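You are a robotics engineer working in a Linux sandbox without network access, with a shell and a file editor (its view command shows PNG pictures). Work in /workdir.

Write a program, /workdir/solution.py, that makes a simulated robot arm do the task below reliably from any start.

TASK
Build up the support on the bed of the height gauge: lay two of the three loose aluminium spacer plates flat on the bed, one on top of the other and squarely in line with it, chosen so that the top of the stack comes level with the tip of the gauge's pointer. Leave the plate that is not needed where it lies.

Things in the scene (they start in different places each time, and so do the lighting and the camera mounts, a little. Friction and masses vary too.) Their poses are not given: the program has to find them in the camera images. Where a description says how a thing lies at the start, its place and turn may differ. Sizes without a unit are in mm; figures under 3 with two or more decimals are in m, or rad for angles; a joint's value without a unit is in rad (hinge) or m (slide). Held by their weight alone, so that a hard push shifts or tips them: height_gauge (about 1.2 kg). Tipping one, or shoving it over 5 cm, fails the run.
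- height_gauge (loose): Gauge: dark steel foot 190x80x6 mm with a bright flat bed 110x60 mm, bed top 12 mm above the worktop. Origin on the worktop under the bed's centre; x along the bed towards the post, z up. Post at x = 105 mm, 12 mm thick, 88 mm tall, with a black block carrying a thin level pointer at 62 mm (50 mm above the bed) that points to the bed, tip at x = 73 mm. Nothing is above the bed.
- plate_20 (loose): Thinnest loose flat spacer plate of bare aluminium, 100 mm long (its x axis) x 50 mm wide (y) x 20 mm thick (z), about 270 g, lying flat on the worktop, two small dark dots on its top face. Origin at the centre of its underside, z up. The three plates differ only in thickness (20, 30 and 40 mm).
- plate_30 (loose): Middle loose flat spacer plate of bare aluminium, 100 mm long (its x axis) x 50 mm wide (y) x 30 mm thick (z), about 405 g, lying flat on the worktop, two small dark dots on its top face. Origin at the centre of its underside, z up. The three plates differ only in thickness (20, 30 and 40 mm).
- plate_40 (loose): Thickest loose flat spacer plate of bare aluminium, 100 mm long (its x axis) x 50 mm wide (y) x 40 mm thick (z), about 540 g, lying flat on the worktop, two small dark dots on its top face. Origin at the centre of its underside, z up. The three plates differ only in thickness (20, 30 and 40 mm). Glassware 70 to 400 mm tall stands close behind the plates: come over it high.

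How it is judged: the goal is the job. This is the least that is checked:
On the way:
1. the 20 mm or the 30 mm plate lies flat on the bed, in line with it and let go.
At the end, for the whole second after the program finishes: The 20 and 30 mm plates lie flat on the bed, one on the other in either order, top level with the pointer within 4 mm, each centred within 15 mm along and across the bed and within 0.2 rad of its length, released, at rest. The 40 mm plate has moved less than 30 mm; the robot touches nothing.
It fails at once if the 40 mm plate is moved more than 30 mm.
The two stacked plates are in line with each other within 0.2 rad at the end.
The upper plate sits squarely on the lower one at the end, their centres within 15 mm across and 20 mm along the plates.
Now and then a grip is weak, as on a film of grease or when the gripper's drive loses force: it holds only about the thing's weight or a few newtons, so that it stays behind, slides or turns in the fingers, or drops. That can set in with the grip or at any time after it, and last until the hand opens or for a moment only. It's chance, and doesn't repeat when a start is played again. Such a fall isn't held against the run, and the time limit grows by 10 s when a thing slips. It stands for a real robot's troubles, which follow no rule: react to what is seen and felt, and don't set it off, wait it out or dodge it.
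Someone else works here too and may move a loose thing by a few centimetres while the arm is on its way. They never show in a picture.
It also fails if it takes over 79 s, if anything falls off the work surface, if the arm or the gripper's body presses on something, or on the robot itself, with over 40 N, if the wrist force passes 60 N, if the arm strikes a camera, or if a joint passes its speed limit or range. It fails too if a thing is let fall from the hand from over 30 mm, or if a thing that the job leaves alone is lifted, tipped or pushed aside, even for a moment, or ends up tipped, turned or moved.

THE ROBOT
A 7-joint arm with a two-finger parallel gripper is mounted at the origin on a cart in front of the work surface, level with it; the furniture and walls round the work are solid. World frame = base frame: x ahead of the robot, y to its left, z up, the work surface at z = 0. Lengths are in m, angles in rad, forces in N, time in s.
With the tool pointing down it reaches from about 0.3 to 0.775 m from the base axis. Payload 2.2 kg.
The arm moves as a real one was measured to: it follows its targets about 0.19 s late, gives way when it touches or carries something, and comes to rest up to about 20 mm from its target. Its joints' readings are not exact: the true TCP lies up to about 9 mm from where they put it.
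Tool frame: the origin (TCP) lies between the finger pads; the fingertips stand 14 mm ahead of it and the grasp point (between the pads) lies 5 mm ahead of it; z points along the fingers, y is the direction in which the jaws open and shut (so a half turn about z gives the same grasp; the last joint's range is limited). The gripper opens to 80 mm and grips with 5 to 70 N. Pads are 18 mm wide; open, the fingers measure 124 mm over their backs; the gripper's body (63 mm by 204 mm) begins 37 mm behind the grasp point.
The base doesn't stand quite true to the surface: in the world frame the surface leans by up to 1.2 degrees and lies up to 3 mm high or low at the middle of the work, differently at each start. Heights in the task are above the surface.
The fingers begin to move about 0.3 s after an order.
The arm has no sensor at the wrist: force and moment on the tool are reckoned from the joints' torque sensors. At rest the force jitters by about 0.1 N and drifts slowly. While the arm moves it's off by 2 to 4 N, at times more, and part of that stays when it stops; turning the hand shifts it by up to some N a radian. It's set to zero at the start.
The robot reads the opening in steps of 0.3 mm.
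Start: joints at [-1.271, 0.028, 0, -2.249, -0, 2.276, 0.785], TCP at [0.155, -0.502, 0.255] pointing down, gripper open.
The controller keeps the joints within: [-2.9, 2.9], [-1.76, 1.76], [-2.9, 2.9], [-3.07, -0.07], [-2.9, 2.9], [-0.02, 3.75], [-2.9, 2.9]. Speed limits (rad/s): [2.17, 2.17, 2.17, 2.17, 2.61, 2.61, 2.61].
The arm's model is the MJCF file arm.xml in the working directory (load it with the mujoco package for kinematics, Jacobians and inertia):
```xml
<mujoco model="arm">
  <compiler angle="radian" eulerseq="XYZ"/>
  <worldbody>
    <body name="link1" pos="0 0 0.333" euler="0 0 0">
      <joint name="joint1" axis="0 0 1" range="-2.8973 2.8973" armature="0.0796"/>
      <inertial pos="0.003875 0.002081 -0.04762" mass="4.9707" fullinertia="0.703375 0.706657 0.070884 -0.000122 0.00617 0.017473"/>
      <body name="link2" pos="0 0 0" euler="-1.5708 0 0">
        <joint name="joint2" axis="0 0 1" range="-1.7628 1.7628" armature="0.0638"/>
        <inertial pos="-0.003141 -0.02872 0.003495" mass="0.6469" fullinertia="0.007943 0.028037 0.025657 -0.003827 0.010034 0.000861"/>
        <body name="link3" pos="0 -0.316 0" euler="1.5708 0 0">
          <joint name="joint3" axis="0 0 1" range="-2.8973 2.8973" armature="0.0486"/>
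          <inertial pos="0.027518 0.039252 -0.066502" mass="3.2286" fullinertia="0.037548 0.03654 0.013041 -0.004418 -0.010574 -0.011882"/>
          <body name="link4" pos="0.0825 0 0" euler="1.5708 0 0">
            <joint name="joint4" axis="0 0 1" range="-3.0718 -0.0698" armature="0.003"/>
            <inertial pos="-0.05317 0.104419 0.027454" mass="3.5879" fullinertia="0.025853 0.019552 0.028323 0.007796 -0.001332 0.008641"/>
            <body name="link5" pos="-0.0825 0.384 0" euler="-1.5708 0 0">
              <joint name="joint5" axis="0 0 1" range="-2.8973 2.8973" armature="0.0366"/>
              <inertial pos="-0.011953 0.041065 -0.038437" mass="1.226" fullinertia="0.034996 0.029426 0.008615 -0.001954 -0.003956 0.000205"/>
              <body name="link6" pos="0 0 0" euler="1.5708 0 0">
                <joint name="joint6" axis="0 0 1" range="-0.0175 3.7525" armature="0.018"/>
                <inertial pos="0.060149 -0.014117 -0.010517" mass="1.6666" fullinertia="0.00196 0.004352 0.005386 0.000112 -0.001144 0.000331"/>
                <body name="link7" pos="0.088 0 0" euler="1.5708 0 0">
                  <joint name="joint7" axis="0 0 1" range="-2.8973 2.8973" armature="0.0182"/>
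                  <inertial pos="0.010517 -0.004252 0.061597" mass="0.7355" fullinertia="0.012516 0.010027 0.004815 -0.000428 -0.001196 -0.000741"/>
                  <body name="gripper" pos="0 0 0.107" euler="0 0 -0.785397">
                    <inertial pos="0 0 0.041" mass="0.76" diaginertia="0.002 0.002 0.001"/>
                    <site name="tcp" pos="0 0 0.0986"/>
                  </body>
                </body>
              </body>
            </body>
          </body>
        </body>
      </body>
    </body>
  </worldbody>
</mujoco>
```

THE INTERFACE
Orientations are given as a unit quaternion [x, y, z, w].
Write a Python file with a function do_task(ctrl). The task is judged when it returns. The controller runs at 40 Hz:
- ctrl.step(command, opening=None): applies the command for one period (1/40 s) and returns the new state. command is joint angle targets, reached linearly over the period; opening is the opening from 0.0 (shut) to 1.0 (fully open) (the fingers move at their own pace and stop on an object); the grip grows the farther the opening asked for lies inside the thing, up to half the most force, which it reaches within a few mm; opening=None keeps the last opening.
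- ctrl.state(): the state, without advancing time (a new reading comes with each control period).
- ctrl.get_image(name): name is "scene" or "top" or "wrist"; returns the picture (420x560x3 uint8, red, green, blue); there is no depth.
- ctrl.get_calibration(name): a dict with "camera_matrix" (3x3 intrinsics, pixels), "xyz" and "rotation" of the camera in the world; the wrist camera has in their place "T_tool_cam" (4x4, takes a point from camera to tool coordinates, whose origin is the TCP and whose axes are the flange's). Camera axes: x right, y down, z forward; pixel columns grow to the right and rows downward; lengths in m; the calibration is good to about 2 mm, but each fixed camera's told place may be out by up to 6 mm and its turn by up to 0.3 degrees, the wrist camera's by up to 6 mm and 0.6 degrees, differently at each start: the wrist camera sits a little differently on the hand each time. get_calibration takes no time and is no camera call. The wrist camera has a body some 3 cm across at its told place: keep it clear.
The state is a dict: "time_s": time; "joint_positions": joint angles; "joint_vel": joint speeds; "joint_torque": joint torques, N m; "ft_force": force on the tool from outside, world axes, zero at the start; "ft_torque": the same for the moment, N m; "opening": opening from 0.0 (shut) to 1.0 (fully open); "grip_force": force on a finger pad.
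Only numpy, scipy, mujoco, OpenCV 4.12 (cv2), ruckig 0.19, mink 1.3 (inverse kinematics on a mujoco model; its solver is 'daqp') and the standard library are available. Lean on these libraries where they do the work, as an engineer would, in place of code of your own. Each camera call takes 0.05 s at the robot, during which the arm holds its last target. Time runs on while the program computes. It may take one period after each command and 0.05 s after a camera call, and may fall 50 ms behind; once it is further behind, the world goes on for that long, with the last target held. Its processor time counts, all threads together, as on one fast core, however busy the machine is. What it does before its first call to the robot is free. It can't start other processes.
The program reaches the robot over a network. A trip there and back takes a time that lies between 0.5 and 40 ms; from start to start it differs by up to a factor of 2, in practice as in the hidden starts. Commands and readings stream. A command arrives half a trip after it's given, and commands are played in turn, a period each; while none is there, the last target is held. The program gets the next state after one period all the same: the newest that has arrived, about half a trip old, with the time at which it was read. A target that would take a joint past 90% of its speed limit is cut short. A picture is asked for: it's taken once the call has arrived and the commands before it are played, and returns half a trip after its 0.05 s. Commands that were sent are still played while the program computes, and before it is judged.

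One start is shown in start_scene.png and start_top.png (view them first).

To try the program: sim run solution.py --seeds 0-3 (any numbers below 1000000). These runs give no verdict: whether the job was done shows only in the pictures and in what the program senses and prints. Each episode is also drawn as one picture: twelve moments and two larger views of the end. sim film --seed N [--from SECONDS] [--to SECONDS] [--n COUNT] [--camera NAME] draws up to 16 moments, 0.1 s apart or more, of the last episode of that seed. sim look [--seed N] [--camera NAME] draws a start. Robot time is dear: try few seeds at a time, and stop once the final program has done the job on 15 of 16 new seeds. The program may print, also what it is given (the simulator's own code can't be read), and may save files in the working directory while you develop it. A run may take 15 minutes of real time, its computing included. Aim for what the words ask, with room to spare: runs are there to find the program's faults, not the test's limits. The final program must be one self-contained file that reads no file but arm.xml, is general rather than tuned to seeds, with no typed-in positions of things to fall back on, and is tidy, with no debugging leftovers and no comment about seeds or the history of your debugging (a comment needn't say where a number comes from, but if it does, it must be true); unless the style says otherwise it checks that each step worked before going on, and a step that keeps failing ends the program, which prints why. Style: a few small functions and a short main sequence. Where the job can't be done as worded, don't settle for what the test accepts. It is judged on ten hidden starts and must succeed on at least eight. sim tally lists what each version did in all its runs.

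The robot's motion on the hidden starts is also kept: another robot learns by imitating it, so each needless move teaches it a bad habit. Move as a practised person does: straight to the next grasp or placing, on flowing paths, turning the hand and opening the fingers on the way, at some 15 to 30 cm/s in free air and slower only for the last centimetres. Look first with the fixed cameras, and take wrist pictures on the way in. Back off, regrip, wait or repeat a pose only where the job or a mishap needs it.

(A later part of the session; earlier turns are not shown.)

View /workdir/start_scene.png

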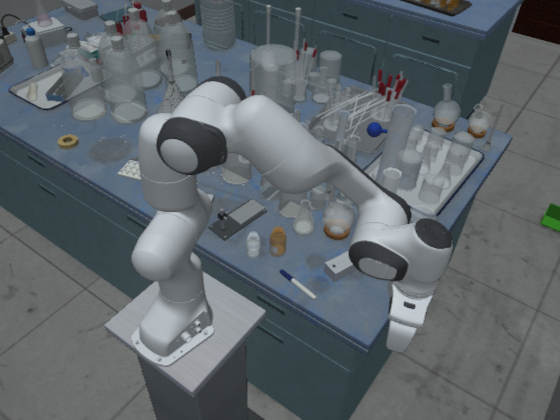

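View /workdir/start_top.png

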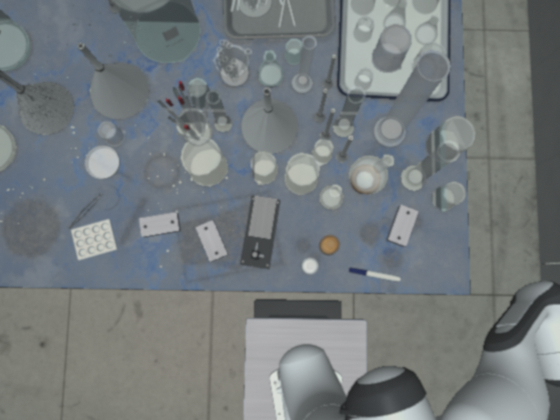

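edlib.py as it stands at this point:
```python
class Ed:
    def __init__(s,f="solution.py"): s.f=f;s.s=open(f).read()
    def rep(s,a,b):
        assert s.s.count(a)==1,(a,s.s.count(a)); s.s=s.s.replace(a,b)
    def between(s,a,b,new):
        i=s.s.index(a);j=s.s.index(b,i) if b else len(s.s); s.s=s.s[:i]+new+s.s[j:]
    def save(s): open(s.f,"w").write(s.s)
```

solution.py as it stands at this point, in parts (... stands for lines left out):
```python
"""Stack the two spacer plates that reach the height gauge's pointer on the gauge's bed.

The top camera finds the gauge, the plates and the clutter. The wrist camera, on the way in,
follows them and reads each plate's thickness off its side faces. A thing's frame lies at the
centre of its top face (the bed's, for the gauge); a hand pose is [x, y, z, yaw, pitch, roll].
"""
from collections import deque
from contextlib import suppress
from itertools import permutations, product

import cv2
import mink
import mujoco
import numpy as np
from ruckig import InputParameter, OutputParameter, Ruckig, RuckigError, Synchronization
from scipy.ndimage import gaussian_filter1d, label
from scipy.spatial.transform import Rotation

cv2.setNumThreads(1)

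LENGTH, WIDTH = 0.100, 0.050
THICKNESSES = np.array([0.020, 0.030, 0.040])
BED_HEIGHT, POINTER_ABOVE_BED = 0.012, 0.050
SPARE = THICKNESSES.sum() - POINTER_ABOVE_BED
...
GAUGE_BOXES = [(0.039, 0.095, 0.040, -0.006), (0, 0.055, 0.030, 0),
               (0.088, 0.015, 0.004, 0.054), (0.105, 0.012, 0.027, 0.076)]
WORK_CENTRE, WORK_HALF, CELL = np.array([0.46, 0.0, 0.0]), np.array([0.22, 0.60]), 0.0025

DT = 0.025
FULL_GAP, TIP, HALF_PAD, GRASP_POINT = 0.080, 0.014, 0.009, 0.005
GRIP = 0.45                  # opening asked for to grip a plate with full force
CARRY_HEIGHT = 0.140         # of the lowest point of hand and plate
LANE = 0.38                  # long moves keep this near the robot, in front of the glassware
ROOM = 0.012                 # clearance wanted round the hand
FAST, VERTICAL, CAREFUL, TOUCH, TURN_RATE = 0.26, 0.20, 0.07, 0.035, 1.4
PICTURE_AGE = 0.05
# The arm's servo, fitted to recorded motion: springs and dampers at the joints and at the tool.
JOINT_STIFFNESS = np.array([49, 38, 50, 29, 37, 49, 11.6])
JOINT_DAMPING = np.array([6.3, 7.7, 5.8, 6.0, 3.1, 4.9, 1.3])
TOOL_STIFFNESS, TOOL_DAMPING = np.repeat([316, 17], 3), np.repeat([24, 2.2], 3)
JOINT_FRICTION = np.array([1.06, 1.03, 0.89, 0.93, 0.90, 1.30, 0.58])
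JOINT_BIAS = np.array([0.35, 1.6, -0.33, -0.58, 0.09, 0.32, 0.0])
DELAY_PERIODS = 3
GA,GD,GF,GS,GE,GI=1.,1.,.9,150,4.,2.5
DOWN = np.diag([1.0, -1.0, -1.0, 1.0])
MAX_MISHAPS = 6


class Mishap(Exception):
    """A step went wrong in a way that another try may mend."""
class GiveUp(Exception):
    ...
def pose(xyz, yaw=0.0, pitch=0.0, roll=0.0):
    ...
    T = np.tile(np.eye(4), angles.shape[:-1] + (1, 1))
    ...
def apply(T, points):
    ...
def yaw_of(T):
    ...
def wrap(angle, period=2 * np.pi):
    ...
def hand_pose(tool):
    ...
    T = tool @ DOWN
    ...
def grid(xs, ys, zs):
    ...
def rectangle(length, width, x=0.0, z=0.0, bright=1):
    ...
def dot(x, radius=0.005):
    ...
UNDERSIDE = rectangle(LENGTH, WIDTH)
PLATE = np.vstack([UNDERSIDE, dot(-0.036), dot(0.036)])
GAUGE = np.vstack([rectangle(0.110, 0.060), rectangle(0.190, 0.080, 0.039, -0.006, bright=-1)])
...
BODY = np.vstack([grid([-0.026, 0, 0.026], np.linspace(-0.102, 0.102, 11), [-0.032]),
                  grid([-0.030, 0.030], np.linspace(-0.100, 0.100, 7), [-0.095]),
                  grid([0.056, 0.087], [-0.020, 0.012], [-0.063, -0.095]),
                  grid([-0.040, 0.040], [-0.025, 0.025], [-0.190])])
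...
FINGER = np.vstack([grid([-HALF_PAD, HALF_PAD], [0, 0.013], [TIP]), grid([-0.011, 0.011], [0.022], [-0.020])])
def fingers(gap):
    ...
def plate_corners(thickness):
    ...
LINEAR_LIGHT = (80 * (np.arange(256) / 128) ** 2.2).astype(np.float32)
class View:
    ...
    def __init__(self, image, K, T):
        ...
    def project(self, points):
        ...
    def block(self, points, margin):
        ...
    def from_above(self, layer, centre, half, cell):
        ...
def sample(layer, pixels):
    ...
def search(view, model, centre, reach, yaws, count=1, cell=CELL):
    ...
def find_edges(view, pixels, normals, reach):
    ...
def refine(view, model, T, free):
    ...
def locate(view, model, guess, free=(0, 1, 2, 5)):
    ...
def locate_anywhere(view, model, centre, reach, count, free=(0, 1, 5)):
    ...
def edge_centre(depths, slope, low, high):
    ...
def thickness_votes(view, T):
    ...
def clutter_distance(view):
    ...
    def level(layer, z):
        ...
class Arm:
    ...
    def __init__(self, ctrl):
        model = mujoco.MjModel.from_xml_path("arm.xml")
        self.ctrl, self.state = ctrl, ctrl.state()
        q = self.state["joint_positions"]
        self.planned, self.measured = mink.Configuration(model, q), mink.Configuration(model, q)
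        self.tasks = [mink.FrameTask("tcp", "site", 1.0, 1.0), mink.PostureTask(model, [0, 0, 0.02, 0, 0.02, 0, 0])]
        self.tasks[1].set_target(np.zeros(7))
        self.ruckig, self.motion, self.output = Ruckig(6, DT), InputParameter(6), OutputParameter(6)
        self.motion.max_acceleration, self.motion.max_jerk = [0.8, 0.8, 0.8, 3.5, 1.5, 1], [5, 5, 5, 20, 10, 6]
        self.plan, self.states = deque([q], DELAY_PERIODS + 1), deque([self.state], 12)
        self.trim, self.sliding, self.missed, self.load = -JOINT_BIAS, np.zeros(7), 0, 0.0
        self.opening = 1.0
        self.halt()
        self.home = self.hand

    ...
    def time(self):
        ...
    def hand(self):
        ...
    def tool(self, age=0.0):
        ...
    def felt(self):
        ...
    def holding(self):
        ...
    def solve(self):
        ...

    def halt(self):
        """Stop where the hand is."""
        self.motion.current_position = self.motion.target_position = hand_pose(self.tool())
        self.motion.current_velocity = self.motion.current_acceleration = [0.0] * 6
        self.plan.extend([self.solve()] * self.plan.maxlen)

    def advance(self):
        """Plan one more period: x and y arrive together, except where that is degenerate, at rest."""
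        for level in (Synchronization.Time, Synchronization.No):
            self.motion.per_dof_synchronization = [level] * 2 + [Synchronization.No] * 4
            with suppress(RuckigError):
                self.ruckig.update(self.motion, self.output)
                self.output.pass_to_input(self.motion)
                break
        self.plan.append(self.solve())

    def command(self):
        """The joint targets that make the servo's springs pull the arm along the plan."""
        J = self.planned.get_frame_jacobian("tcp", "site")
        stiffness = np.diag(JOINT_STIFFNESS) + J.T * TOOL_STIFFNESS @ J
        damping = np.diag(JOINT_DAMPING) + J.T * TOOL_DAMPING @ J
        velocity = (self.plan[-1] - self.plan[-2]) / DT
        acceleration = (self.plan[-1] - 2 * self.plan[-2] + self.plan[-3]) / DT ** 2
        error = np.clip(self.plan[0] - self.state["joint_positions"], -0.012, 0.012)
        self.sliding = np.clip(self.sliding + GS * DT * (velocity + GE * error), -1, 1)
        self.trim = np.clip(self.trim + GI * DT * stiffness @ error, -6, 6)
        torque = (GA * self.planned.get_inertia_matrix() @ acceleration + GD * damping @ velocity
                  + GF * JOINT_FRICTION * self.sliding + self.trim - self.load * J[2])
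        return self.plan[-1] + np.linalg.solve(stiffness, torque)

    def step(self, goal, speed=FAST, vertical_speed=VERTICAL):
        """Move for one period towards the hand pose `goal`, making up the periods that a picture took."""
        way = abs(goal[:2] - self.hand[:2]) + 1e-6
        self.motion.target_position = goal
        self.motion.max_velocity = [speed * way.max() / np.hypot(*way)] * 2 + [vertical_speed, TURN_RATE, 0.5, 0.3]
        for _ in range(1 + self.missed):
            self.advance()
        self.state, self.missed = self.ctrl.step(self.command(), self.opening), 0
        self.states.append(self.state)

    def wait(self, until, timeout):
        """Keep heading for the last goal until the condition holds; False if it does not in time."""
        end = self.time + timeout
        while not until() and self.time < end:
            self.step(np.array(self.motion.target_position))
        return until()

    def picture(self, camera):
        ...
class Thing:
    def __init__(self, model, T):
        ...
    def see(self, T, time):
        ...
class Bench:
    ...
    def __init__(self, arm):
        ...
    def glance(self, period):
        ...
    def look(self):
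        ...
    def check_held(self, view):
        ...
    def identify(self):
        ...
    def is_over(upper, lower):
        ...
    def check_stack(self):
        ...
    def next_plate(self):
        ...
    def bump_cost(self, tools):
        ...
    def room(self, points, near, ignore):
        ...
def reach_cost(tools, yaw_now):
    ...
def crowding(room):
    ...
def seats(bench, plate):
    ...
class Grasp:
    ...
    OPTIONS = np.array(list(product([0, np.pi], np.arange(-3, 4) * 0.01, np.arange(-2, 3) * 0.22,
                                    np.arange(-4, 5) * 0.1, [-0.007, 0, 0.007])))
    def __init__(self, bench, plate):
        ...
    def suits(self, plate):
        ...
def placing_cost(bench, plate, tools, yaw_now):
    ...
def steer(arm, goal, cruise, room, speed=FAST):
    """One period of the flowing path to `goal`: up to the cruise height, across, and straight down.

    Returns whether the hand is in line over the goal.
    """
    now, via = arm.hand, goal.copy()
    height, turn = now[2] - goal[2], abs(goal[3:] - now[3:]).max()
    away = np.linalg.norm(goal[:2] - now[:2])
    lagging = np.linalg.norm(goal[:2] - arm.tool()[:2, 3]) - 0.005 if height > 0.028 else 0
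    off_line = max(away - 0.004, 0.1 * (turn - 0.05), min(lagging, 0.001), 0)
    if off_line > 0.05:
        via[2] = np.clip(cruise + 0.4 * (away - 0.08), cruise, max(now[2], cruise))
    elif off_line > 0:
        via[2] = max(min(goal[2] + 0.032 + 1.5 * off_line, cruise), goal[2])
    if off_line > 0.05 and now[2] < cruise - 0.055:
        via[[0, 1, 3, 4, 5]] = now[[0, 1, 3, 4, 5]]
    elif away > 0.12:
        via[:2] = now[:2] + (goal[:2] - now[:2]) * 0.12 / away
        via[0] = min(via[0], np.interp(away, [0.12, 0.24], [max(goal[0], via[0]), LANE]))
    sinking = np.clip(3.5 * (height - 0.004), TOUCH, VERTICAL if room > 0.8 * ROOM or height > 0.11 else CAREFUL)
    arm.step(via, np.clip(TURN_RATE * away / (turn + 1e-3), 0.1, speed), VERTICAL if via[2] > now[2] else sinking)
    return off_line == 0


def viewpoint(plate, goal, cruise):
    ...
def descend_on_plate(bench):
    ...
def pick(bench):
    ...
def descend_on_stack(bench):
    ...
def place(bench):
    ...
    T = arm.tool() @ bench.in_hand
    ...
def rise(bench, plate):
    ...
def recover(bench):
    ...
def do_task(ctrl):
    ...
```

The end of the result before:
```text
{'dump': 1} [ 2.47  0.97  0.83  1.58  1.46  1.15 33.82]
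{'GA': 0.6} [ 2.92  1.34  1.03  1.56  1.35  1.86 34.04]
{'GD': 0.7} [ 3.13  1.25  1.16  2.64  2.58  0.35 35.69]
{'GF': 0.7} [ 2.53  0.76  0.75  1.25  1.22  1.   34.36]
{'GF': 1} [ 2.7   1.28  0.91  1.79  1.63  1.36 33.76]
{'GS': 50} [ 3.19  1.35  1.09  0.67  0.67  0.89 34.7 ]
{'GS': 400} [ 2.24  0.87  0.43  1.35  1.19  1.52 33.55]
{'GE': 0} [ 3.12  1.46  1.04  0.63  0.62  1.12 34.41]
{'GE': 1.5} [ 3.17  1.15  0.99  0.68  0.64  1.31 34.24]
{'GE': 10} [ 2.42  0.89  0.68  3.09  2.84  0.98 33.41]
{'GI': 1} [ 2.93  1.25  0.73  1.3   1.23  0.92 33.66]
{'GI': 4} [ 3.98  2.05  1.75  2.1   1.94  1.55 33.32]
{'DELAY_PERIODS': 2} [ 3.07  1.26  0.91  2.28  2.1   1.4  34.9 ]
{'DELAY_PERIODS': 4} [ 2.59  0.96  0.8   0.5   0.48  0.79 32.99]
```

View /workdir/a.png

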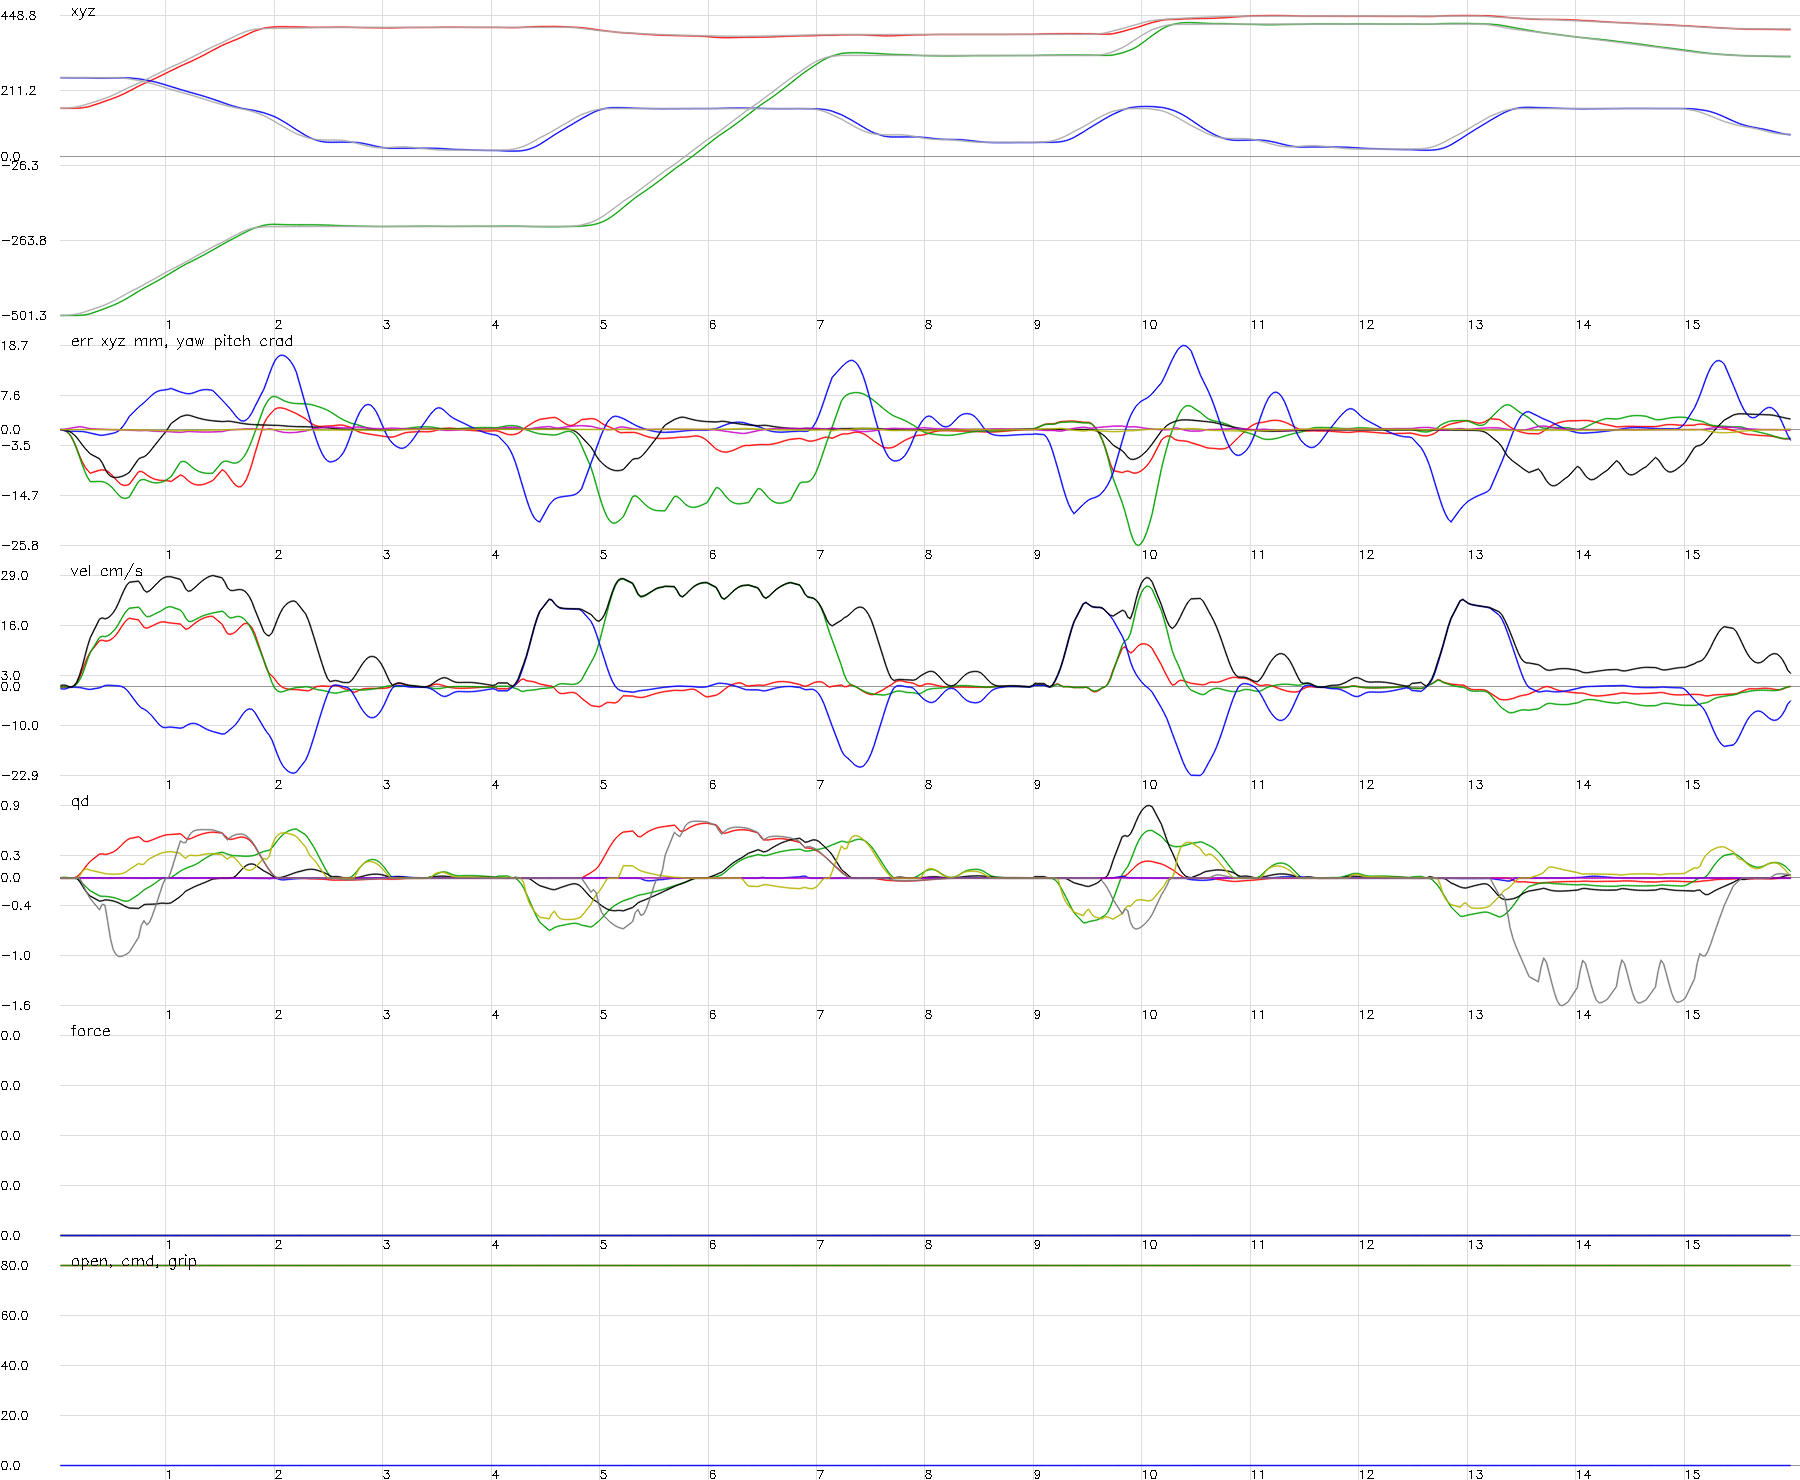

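```bash
cd /workdir; cat > ed3.py <<'E'
from edlib import Ed
e=Ed()
e.rep("""        self.motion.max_velocity = [speed * way.max() / np.hypot(*way)] * 2 + [vertical_speed, TURN_RATE, 0.5, 0.3]
""","""        limits = [speed * way.max() / np.hypot(*way)] * 2 + [vertical_speed, TURN_RATE, 0.5, 0.3]
        self.motion.max_velocity = np.maximum(limits, np.abs(self.motion.current_velocity) - GB * DT)
""")
e.rep("GA,GD,GF,GS,GE,GI=1.,1.,.9,150,4.,2.5","GA,GD,GF,GS,GE,GI,GB,GK=1.,1.,.85,200,4.,2.,.4,3.5")
e.rep("DELAY_PERIODS = 3","DELAY_PERIODS = 4")
e.rep("np.clip(3.5 * (height - 0.004), TOUCH, VERTICAL if room > 0.8 * ROOM or height > 0.11 else CAREFUL)","np.clip(GK * (height - 0.004), TOUCH, VERTICAL if room > 0.8 * ROOM or height > 0.12 else CAREFUL)")
e.rep("0.26, 0.20, 0.07, 0.035, 1.4","0.26, 0.20, 0.09, 0.035, 1.4")
e.save()
E
python ed3.py; sed -i 's/base=dict(.*dump=0)/base=dict(GA=1,GD=1,GF=.85,GS=200,GE=4,GI=2,GB=.4,GK=3.5,DELAY_PERIODS=4,dump=0)/' tune.py
OMP_NUM_THREADS=1 python tune.py "{}" "[{'dump':1},{'GB':.25},{'GB':.6},{'GK':3},{'GA':.8},{'GA':1.2},{'GD':.9},{'GS':400},{'GE':8},{'GI':1},{'DELAY_PERIODS':5}]"; python pl.py 0 0 13
```

View /workdir/a.png

```text
{'dump': 1} [ 2.45  0.75  0.51  0.46  0.42  0.79 32.35]
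{'GB': 0.25} [ 2.2   1.14  0.5   0.81  0.74  0.2  30.7 ]
{'GB': 0.6} [ 2.28  0.69  0.46  0.46  0.44  0.66 32.99]
{'GK': 3} [ 2.28  0.62  0.42  0.7   0.56  0.24 32.79]
{'GA': 0.8} [ 2.55  0.74  0.51  0.45  0.38  1.08 32.54]
{'GA': 1.2} [ 2.24  0.85  0.44  0.65  0.5   0.59 32.43]
{'GD': 0.9} [ 2.65  0.63  0.47  0.89  0.82  0.38 32.48]
{'GS': 400} [ 2.29  0.61  0.24  0.42  0.4   0.9  32.31]
{'GE': 8} [ 2.28  0.63  0.35  0.75  0.64  0.84 32.38]
{'GI': 1} [ 2.29  0.96  0.59  0.36  0.4   0.42 32.49]
{'DELAY_PERIODS': 5} [ 2.36  0.66  0.43 -0.47  0.5   0.32 32.84]
```

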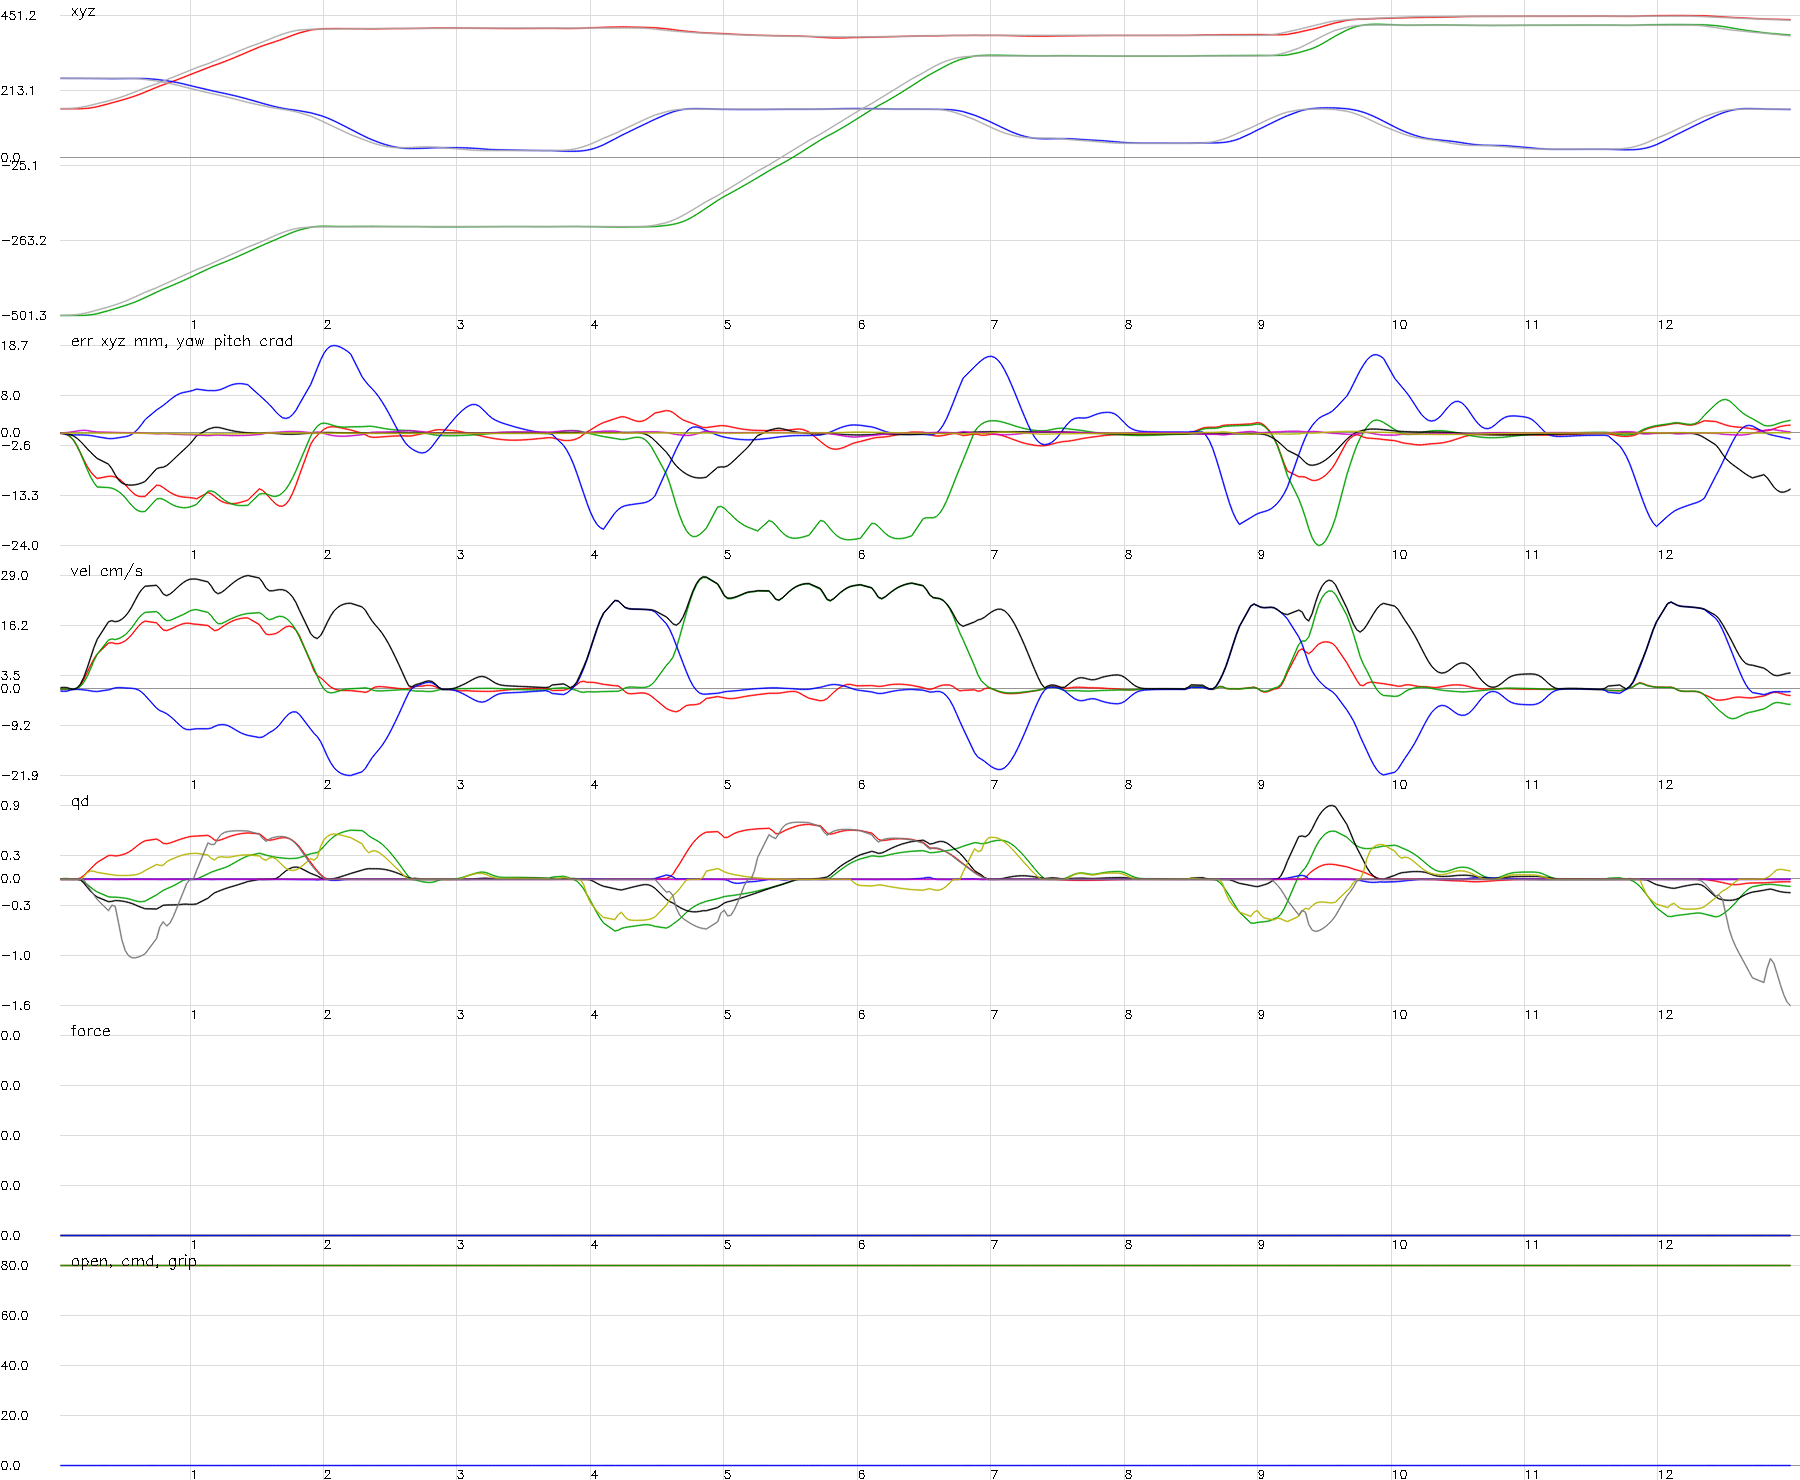

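```bash
cd /workdir; cat > ed4.py <<'E'
from edlib import Ed
e=Ed()
e.between("        way = abs(goal[:2]","        self.state, self.missed = self.ctrl",'''        for _ in range(1 + self.missed):
            way = goal - self.hand
            for axes, pace in (slice(0, 2), speed), (slice(2, 3), vertical_speed):
                # A target that keeps one braking distance ahead is followed smoothly at that pace.
                way[axes] *= min(1, pace * (np.sqrt(pace / JERK) + DT) / (np.linalg.norm(way[axes]) + 1e-9))
            self.motion.target_position = self.hand + way
            self.advance()
        self.goal = goal
''')
e.rep("        self.motion.max_acceleration, self.motion.max_jerk = [0.8, 0.8, 0.8, 3.5, 1.5, 1], [5, 5, 5, 20, 10, 6]\n","""        self.motion.max_velocity = [FAST] * 3 + [TURN_RATE, 0.5, 0.3]
        self.motion.max_acceleration, self.motion.max_jerk = [1.0] * 3 + [3.5, 1.5, 1], [JERK] * 3 + [20, 10, 6]
""")
e.rep("self.motion.current_position = self.motion.target_position =","self.motion.current_position = self.goal =")
e.rep("self.step(np.array(self.motion.target_position))","self.step(self.goal)")
e.rep("PICTURE_AGE = 0.05","JERK = 4.0\nPICTURE_AGE = 0.05")
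e.save()
E
python ed4.py; OMP_NUM_THREADS=1 python tune.py "{'GK':3}" "[{'dump':1},{'GK':3.5},{'GK':2.5},{'JERK':3},{'JERK':6},{'JERK':4,'GA':.8},{'GA':1.2},{'GD':.9},{'GS':400}]"; python pl.py 0 0 13
```

View /workdir/a.png

```text
{'dump': 1} [ 2.44  0.78  0.42  0.62  0.59  0.26 33.45]
{'GK': 3.5} [ 2.43  0.87  0.68  0.37  0.66  0.48 32.95]
{'GK': 2.5} [ 2.3   0.77  0.48  0.72  0.61  0.14 33.17]
{'JERK': 3} [ 2.45  0.91  0.67  0.7   0.65  0.53 34.15]
{'JERK': 6} [ 2.7   0.96  0.39  0.6   0.55  0.11 31.84]
{'JERK': 4, 'GA': 0.8} [ 2.73  1.05  0.57  0.68  0.64  0.72 33.6 ]
{'GA': 1.2} [ 2.44  1.06  0.47  0.79  0.58  0.28 33.28]
{'GD': 0.9} [ 3.    0.79  0.38  1.24  1.12  0.16 33.45]
{'GS': 400} [ 2.19  0.54  0.28  0.66  0.59  0.31 33.49]
```

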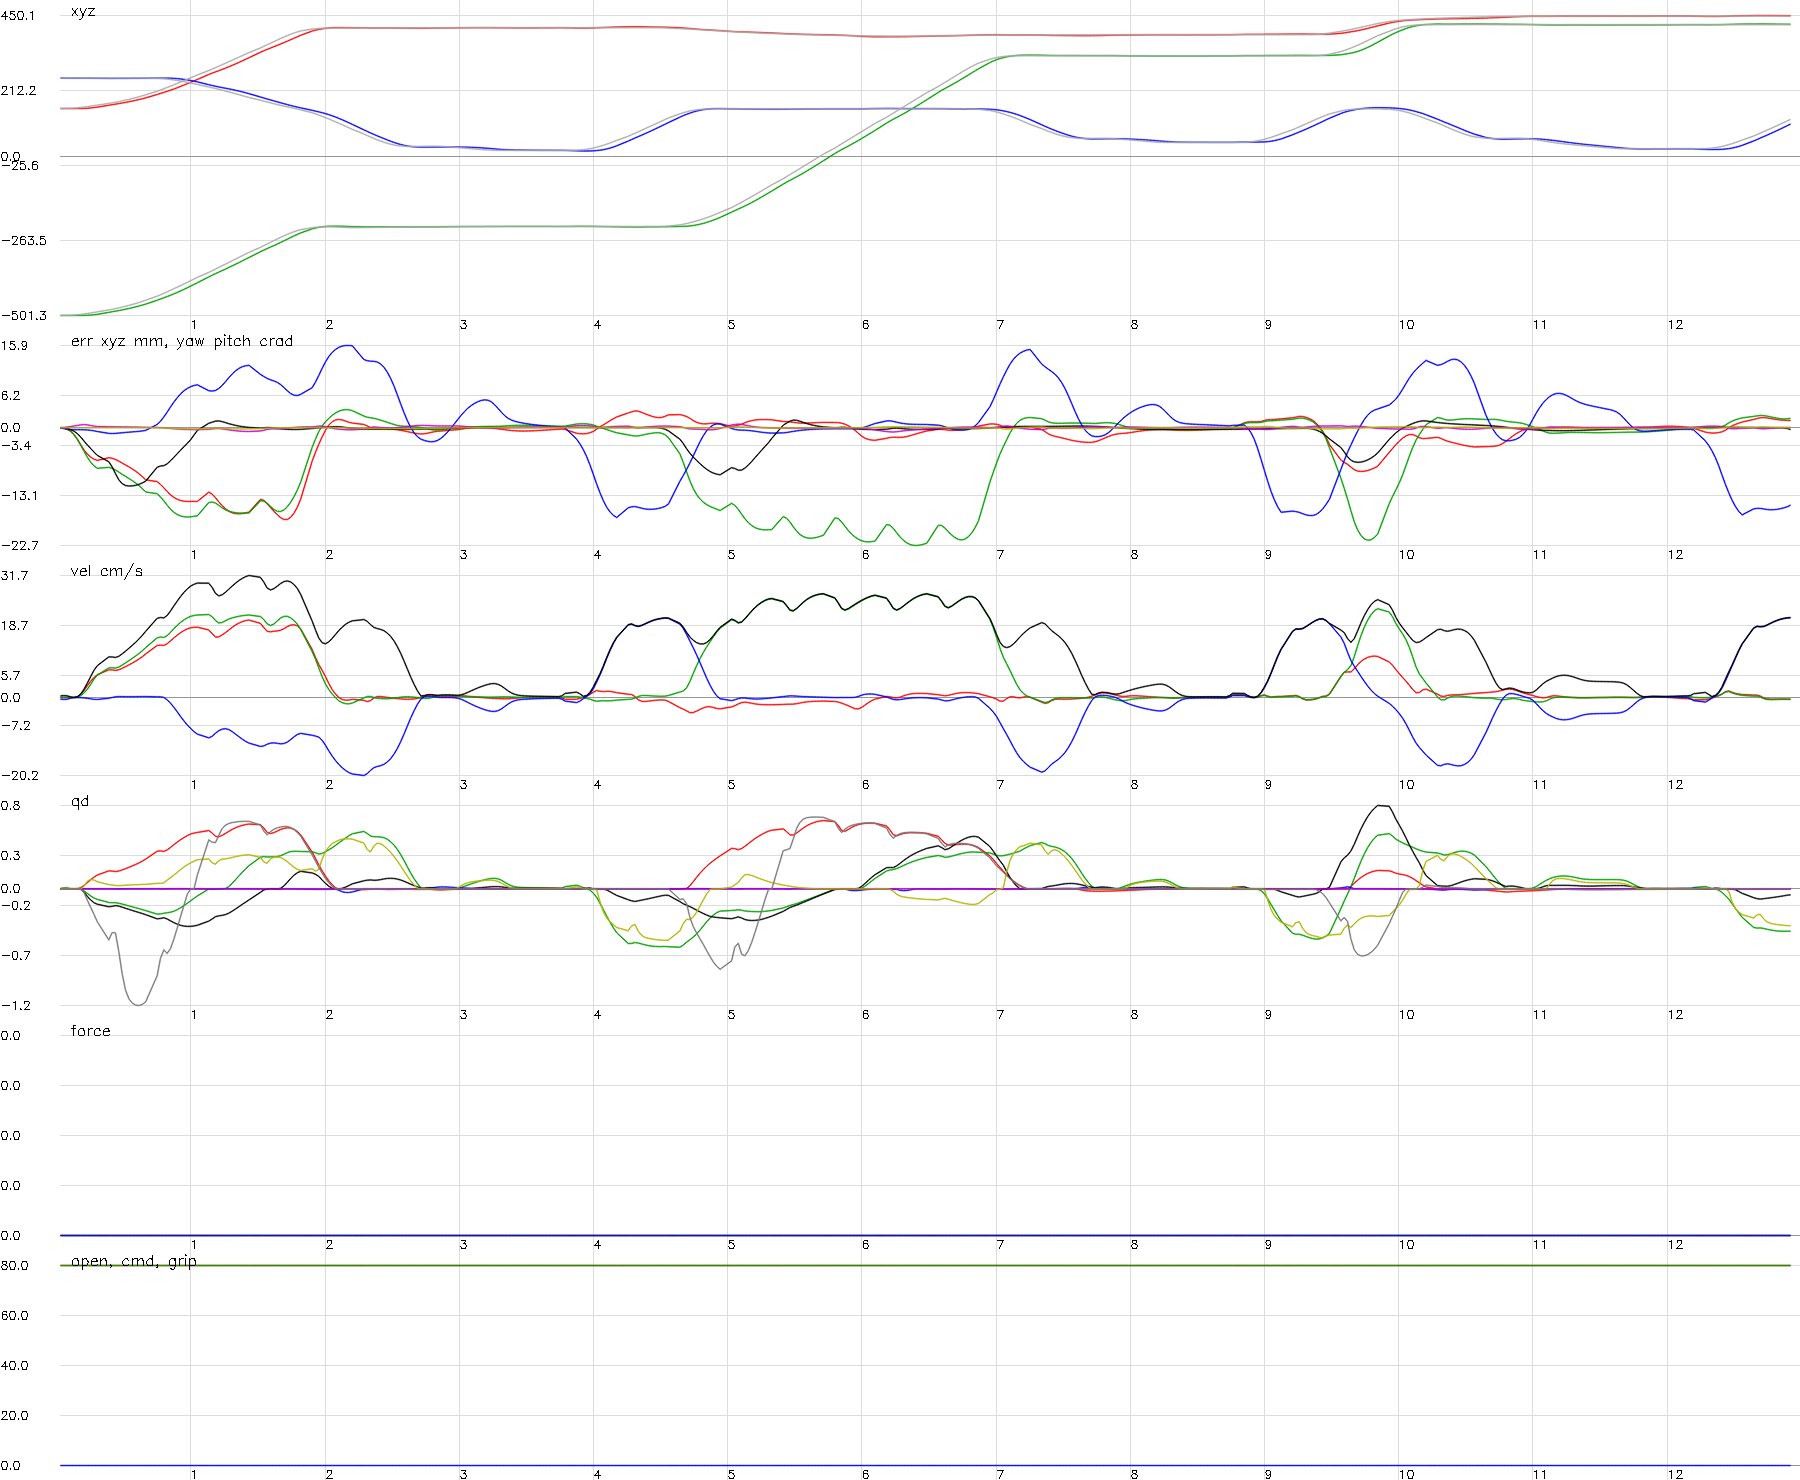

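```bash
cd /workdir; cat > ed5.py <<'E'
from edlib import Ed
e=Ed()
e.between("    def advance(self)","    def command",'''    def advance(self, speed, vertical_speed):
        """Plan one more period: head straight for the goal, braking as it nears."""
        way = self.goal - self.hand
        distance = np.r_[[np.hypot(*way[:2])] * 2, abs(way[2:])] + 1e-9
        limit = [speed, speed, vertical_speed, TURN_RATE, 0.5, 0.3]
        pace = np.min([limit, np.sqrt(ACCELERATION * GB * distance), GP * distance], axis=0)
        self.motion.target_velocity = way / distance * pace
        self.ruckig.update(self.motion, self.output)
        self.output.pass_to_input(self.motion)
        self.plan.append(self.solve())

''')
e.between("        for _ in range(1 + self.missed):","        self.state, self.missed = self.ctrl",'''        self.goal = goal
        for _ in range(1 + self.missed):
            self.advance(speed, vertical_speed)
''')
e.between("        self.motion.max_velocity =","        self.plan, self.states",'''        self.motion.control_interface, self.motion.synchronization = ControlInterface.Velocity, Synchronization.No
        self.motion.max_acceleration, self.motion.max_jerk = ACCELERATION, GJ * ACCELERATION
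''')
e.rep("JERK = 4.0\n","ACCELERATION = np.array([0.9, 0.9, 0.9, 4.5, 1.5, 1.0])\nGP,GJ=6.,8.\n")
e.rep("InputParameter, OutputParameter, Ruckig, RuckigError,","ControlInterface, InputParameter, OutputParameter, Ruckig,")
e.rep("from contextlib import suppress\n","")
e.save()
E
python ed5.py; OMP_NUM_THREADS=1 python tune.py "{'GK':3.5,'GB':.9,'GP':6,'GJ':8,'GS':300}" "[{'dump':1},{'GK':3},{'GK':4},{'GB':.7},{'GB':1.1},{'GP':5},{'GP':8},{'GJ':6},{'GJ':12},{'GA':1.2},{'DELAY_PERIODS':5}]"; python pl.py 0 0 13
```

View /workdir/a.png

```text
{'dump': 1} [2.030e+00 8.500e-01 4.400e-01 3.000e-02 1.500e-01 1.000e-02 2.882e+01]
{'GK': 3} [2.100e+00 6.100e-01 3.000e-01 7.000e-02 1.300e-01 2.000e-02 2.973e+01]
{'GK': 4} [ 1.98  1.12  0.6   0.15  0.38  0.08 27.99]
{'GB': 0.7} [1.750e+00 9.200e-01 5.000e-01 5.000e-02 2.200e-01 2.000e-02 2.891e+01]
{'GB': 1.1} [2.150e+00 8.300e-01 4.100e-01 3.000e-02 1.400e-01 1.000e-02 2.892e+01]
{'GP': 5} [1.94e+00 7.10e-01 4.10e-01 2.00e-02 2.10e-01 1.00e-02 2.90e+01]
{'GP': 8} [2.400e+00 7.900e-01 3.800e-01 1.900e-01 2.900e-01 2.000e-02 2.865e+01]
{'GJ': 6} [ 2.360e+00  1.000e+00  4.500e-01 -3.000e-02  2.100e-01  1.000e-02
  2.895e+01]
{'GJ': 12} [2.010e+00 7.900e-01 4.300e-01 6.000e-02 1.600e-01 2.000e-02 2.874e+01]
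{'GA': 1.2} [ 2.23  1.21  0.47  0.61  0.56  0.05 28.85]
{'DELAY_PERIODS': 5} [ 2.43e+00  7.10e-01  3.00e-01 -4.50e-01  4.60e-01  1.00e-02  2.90e+01]
```

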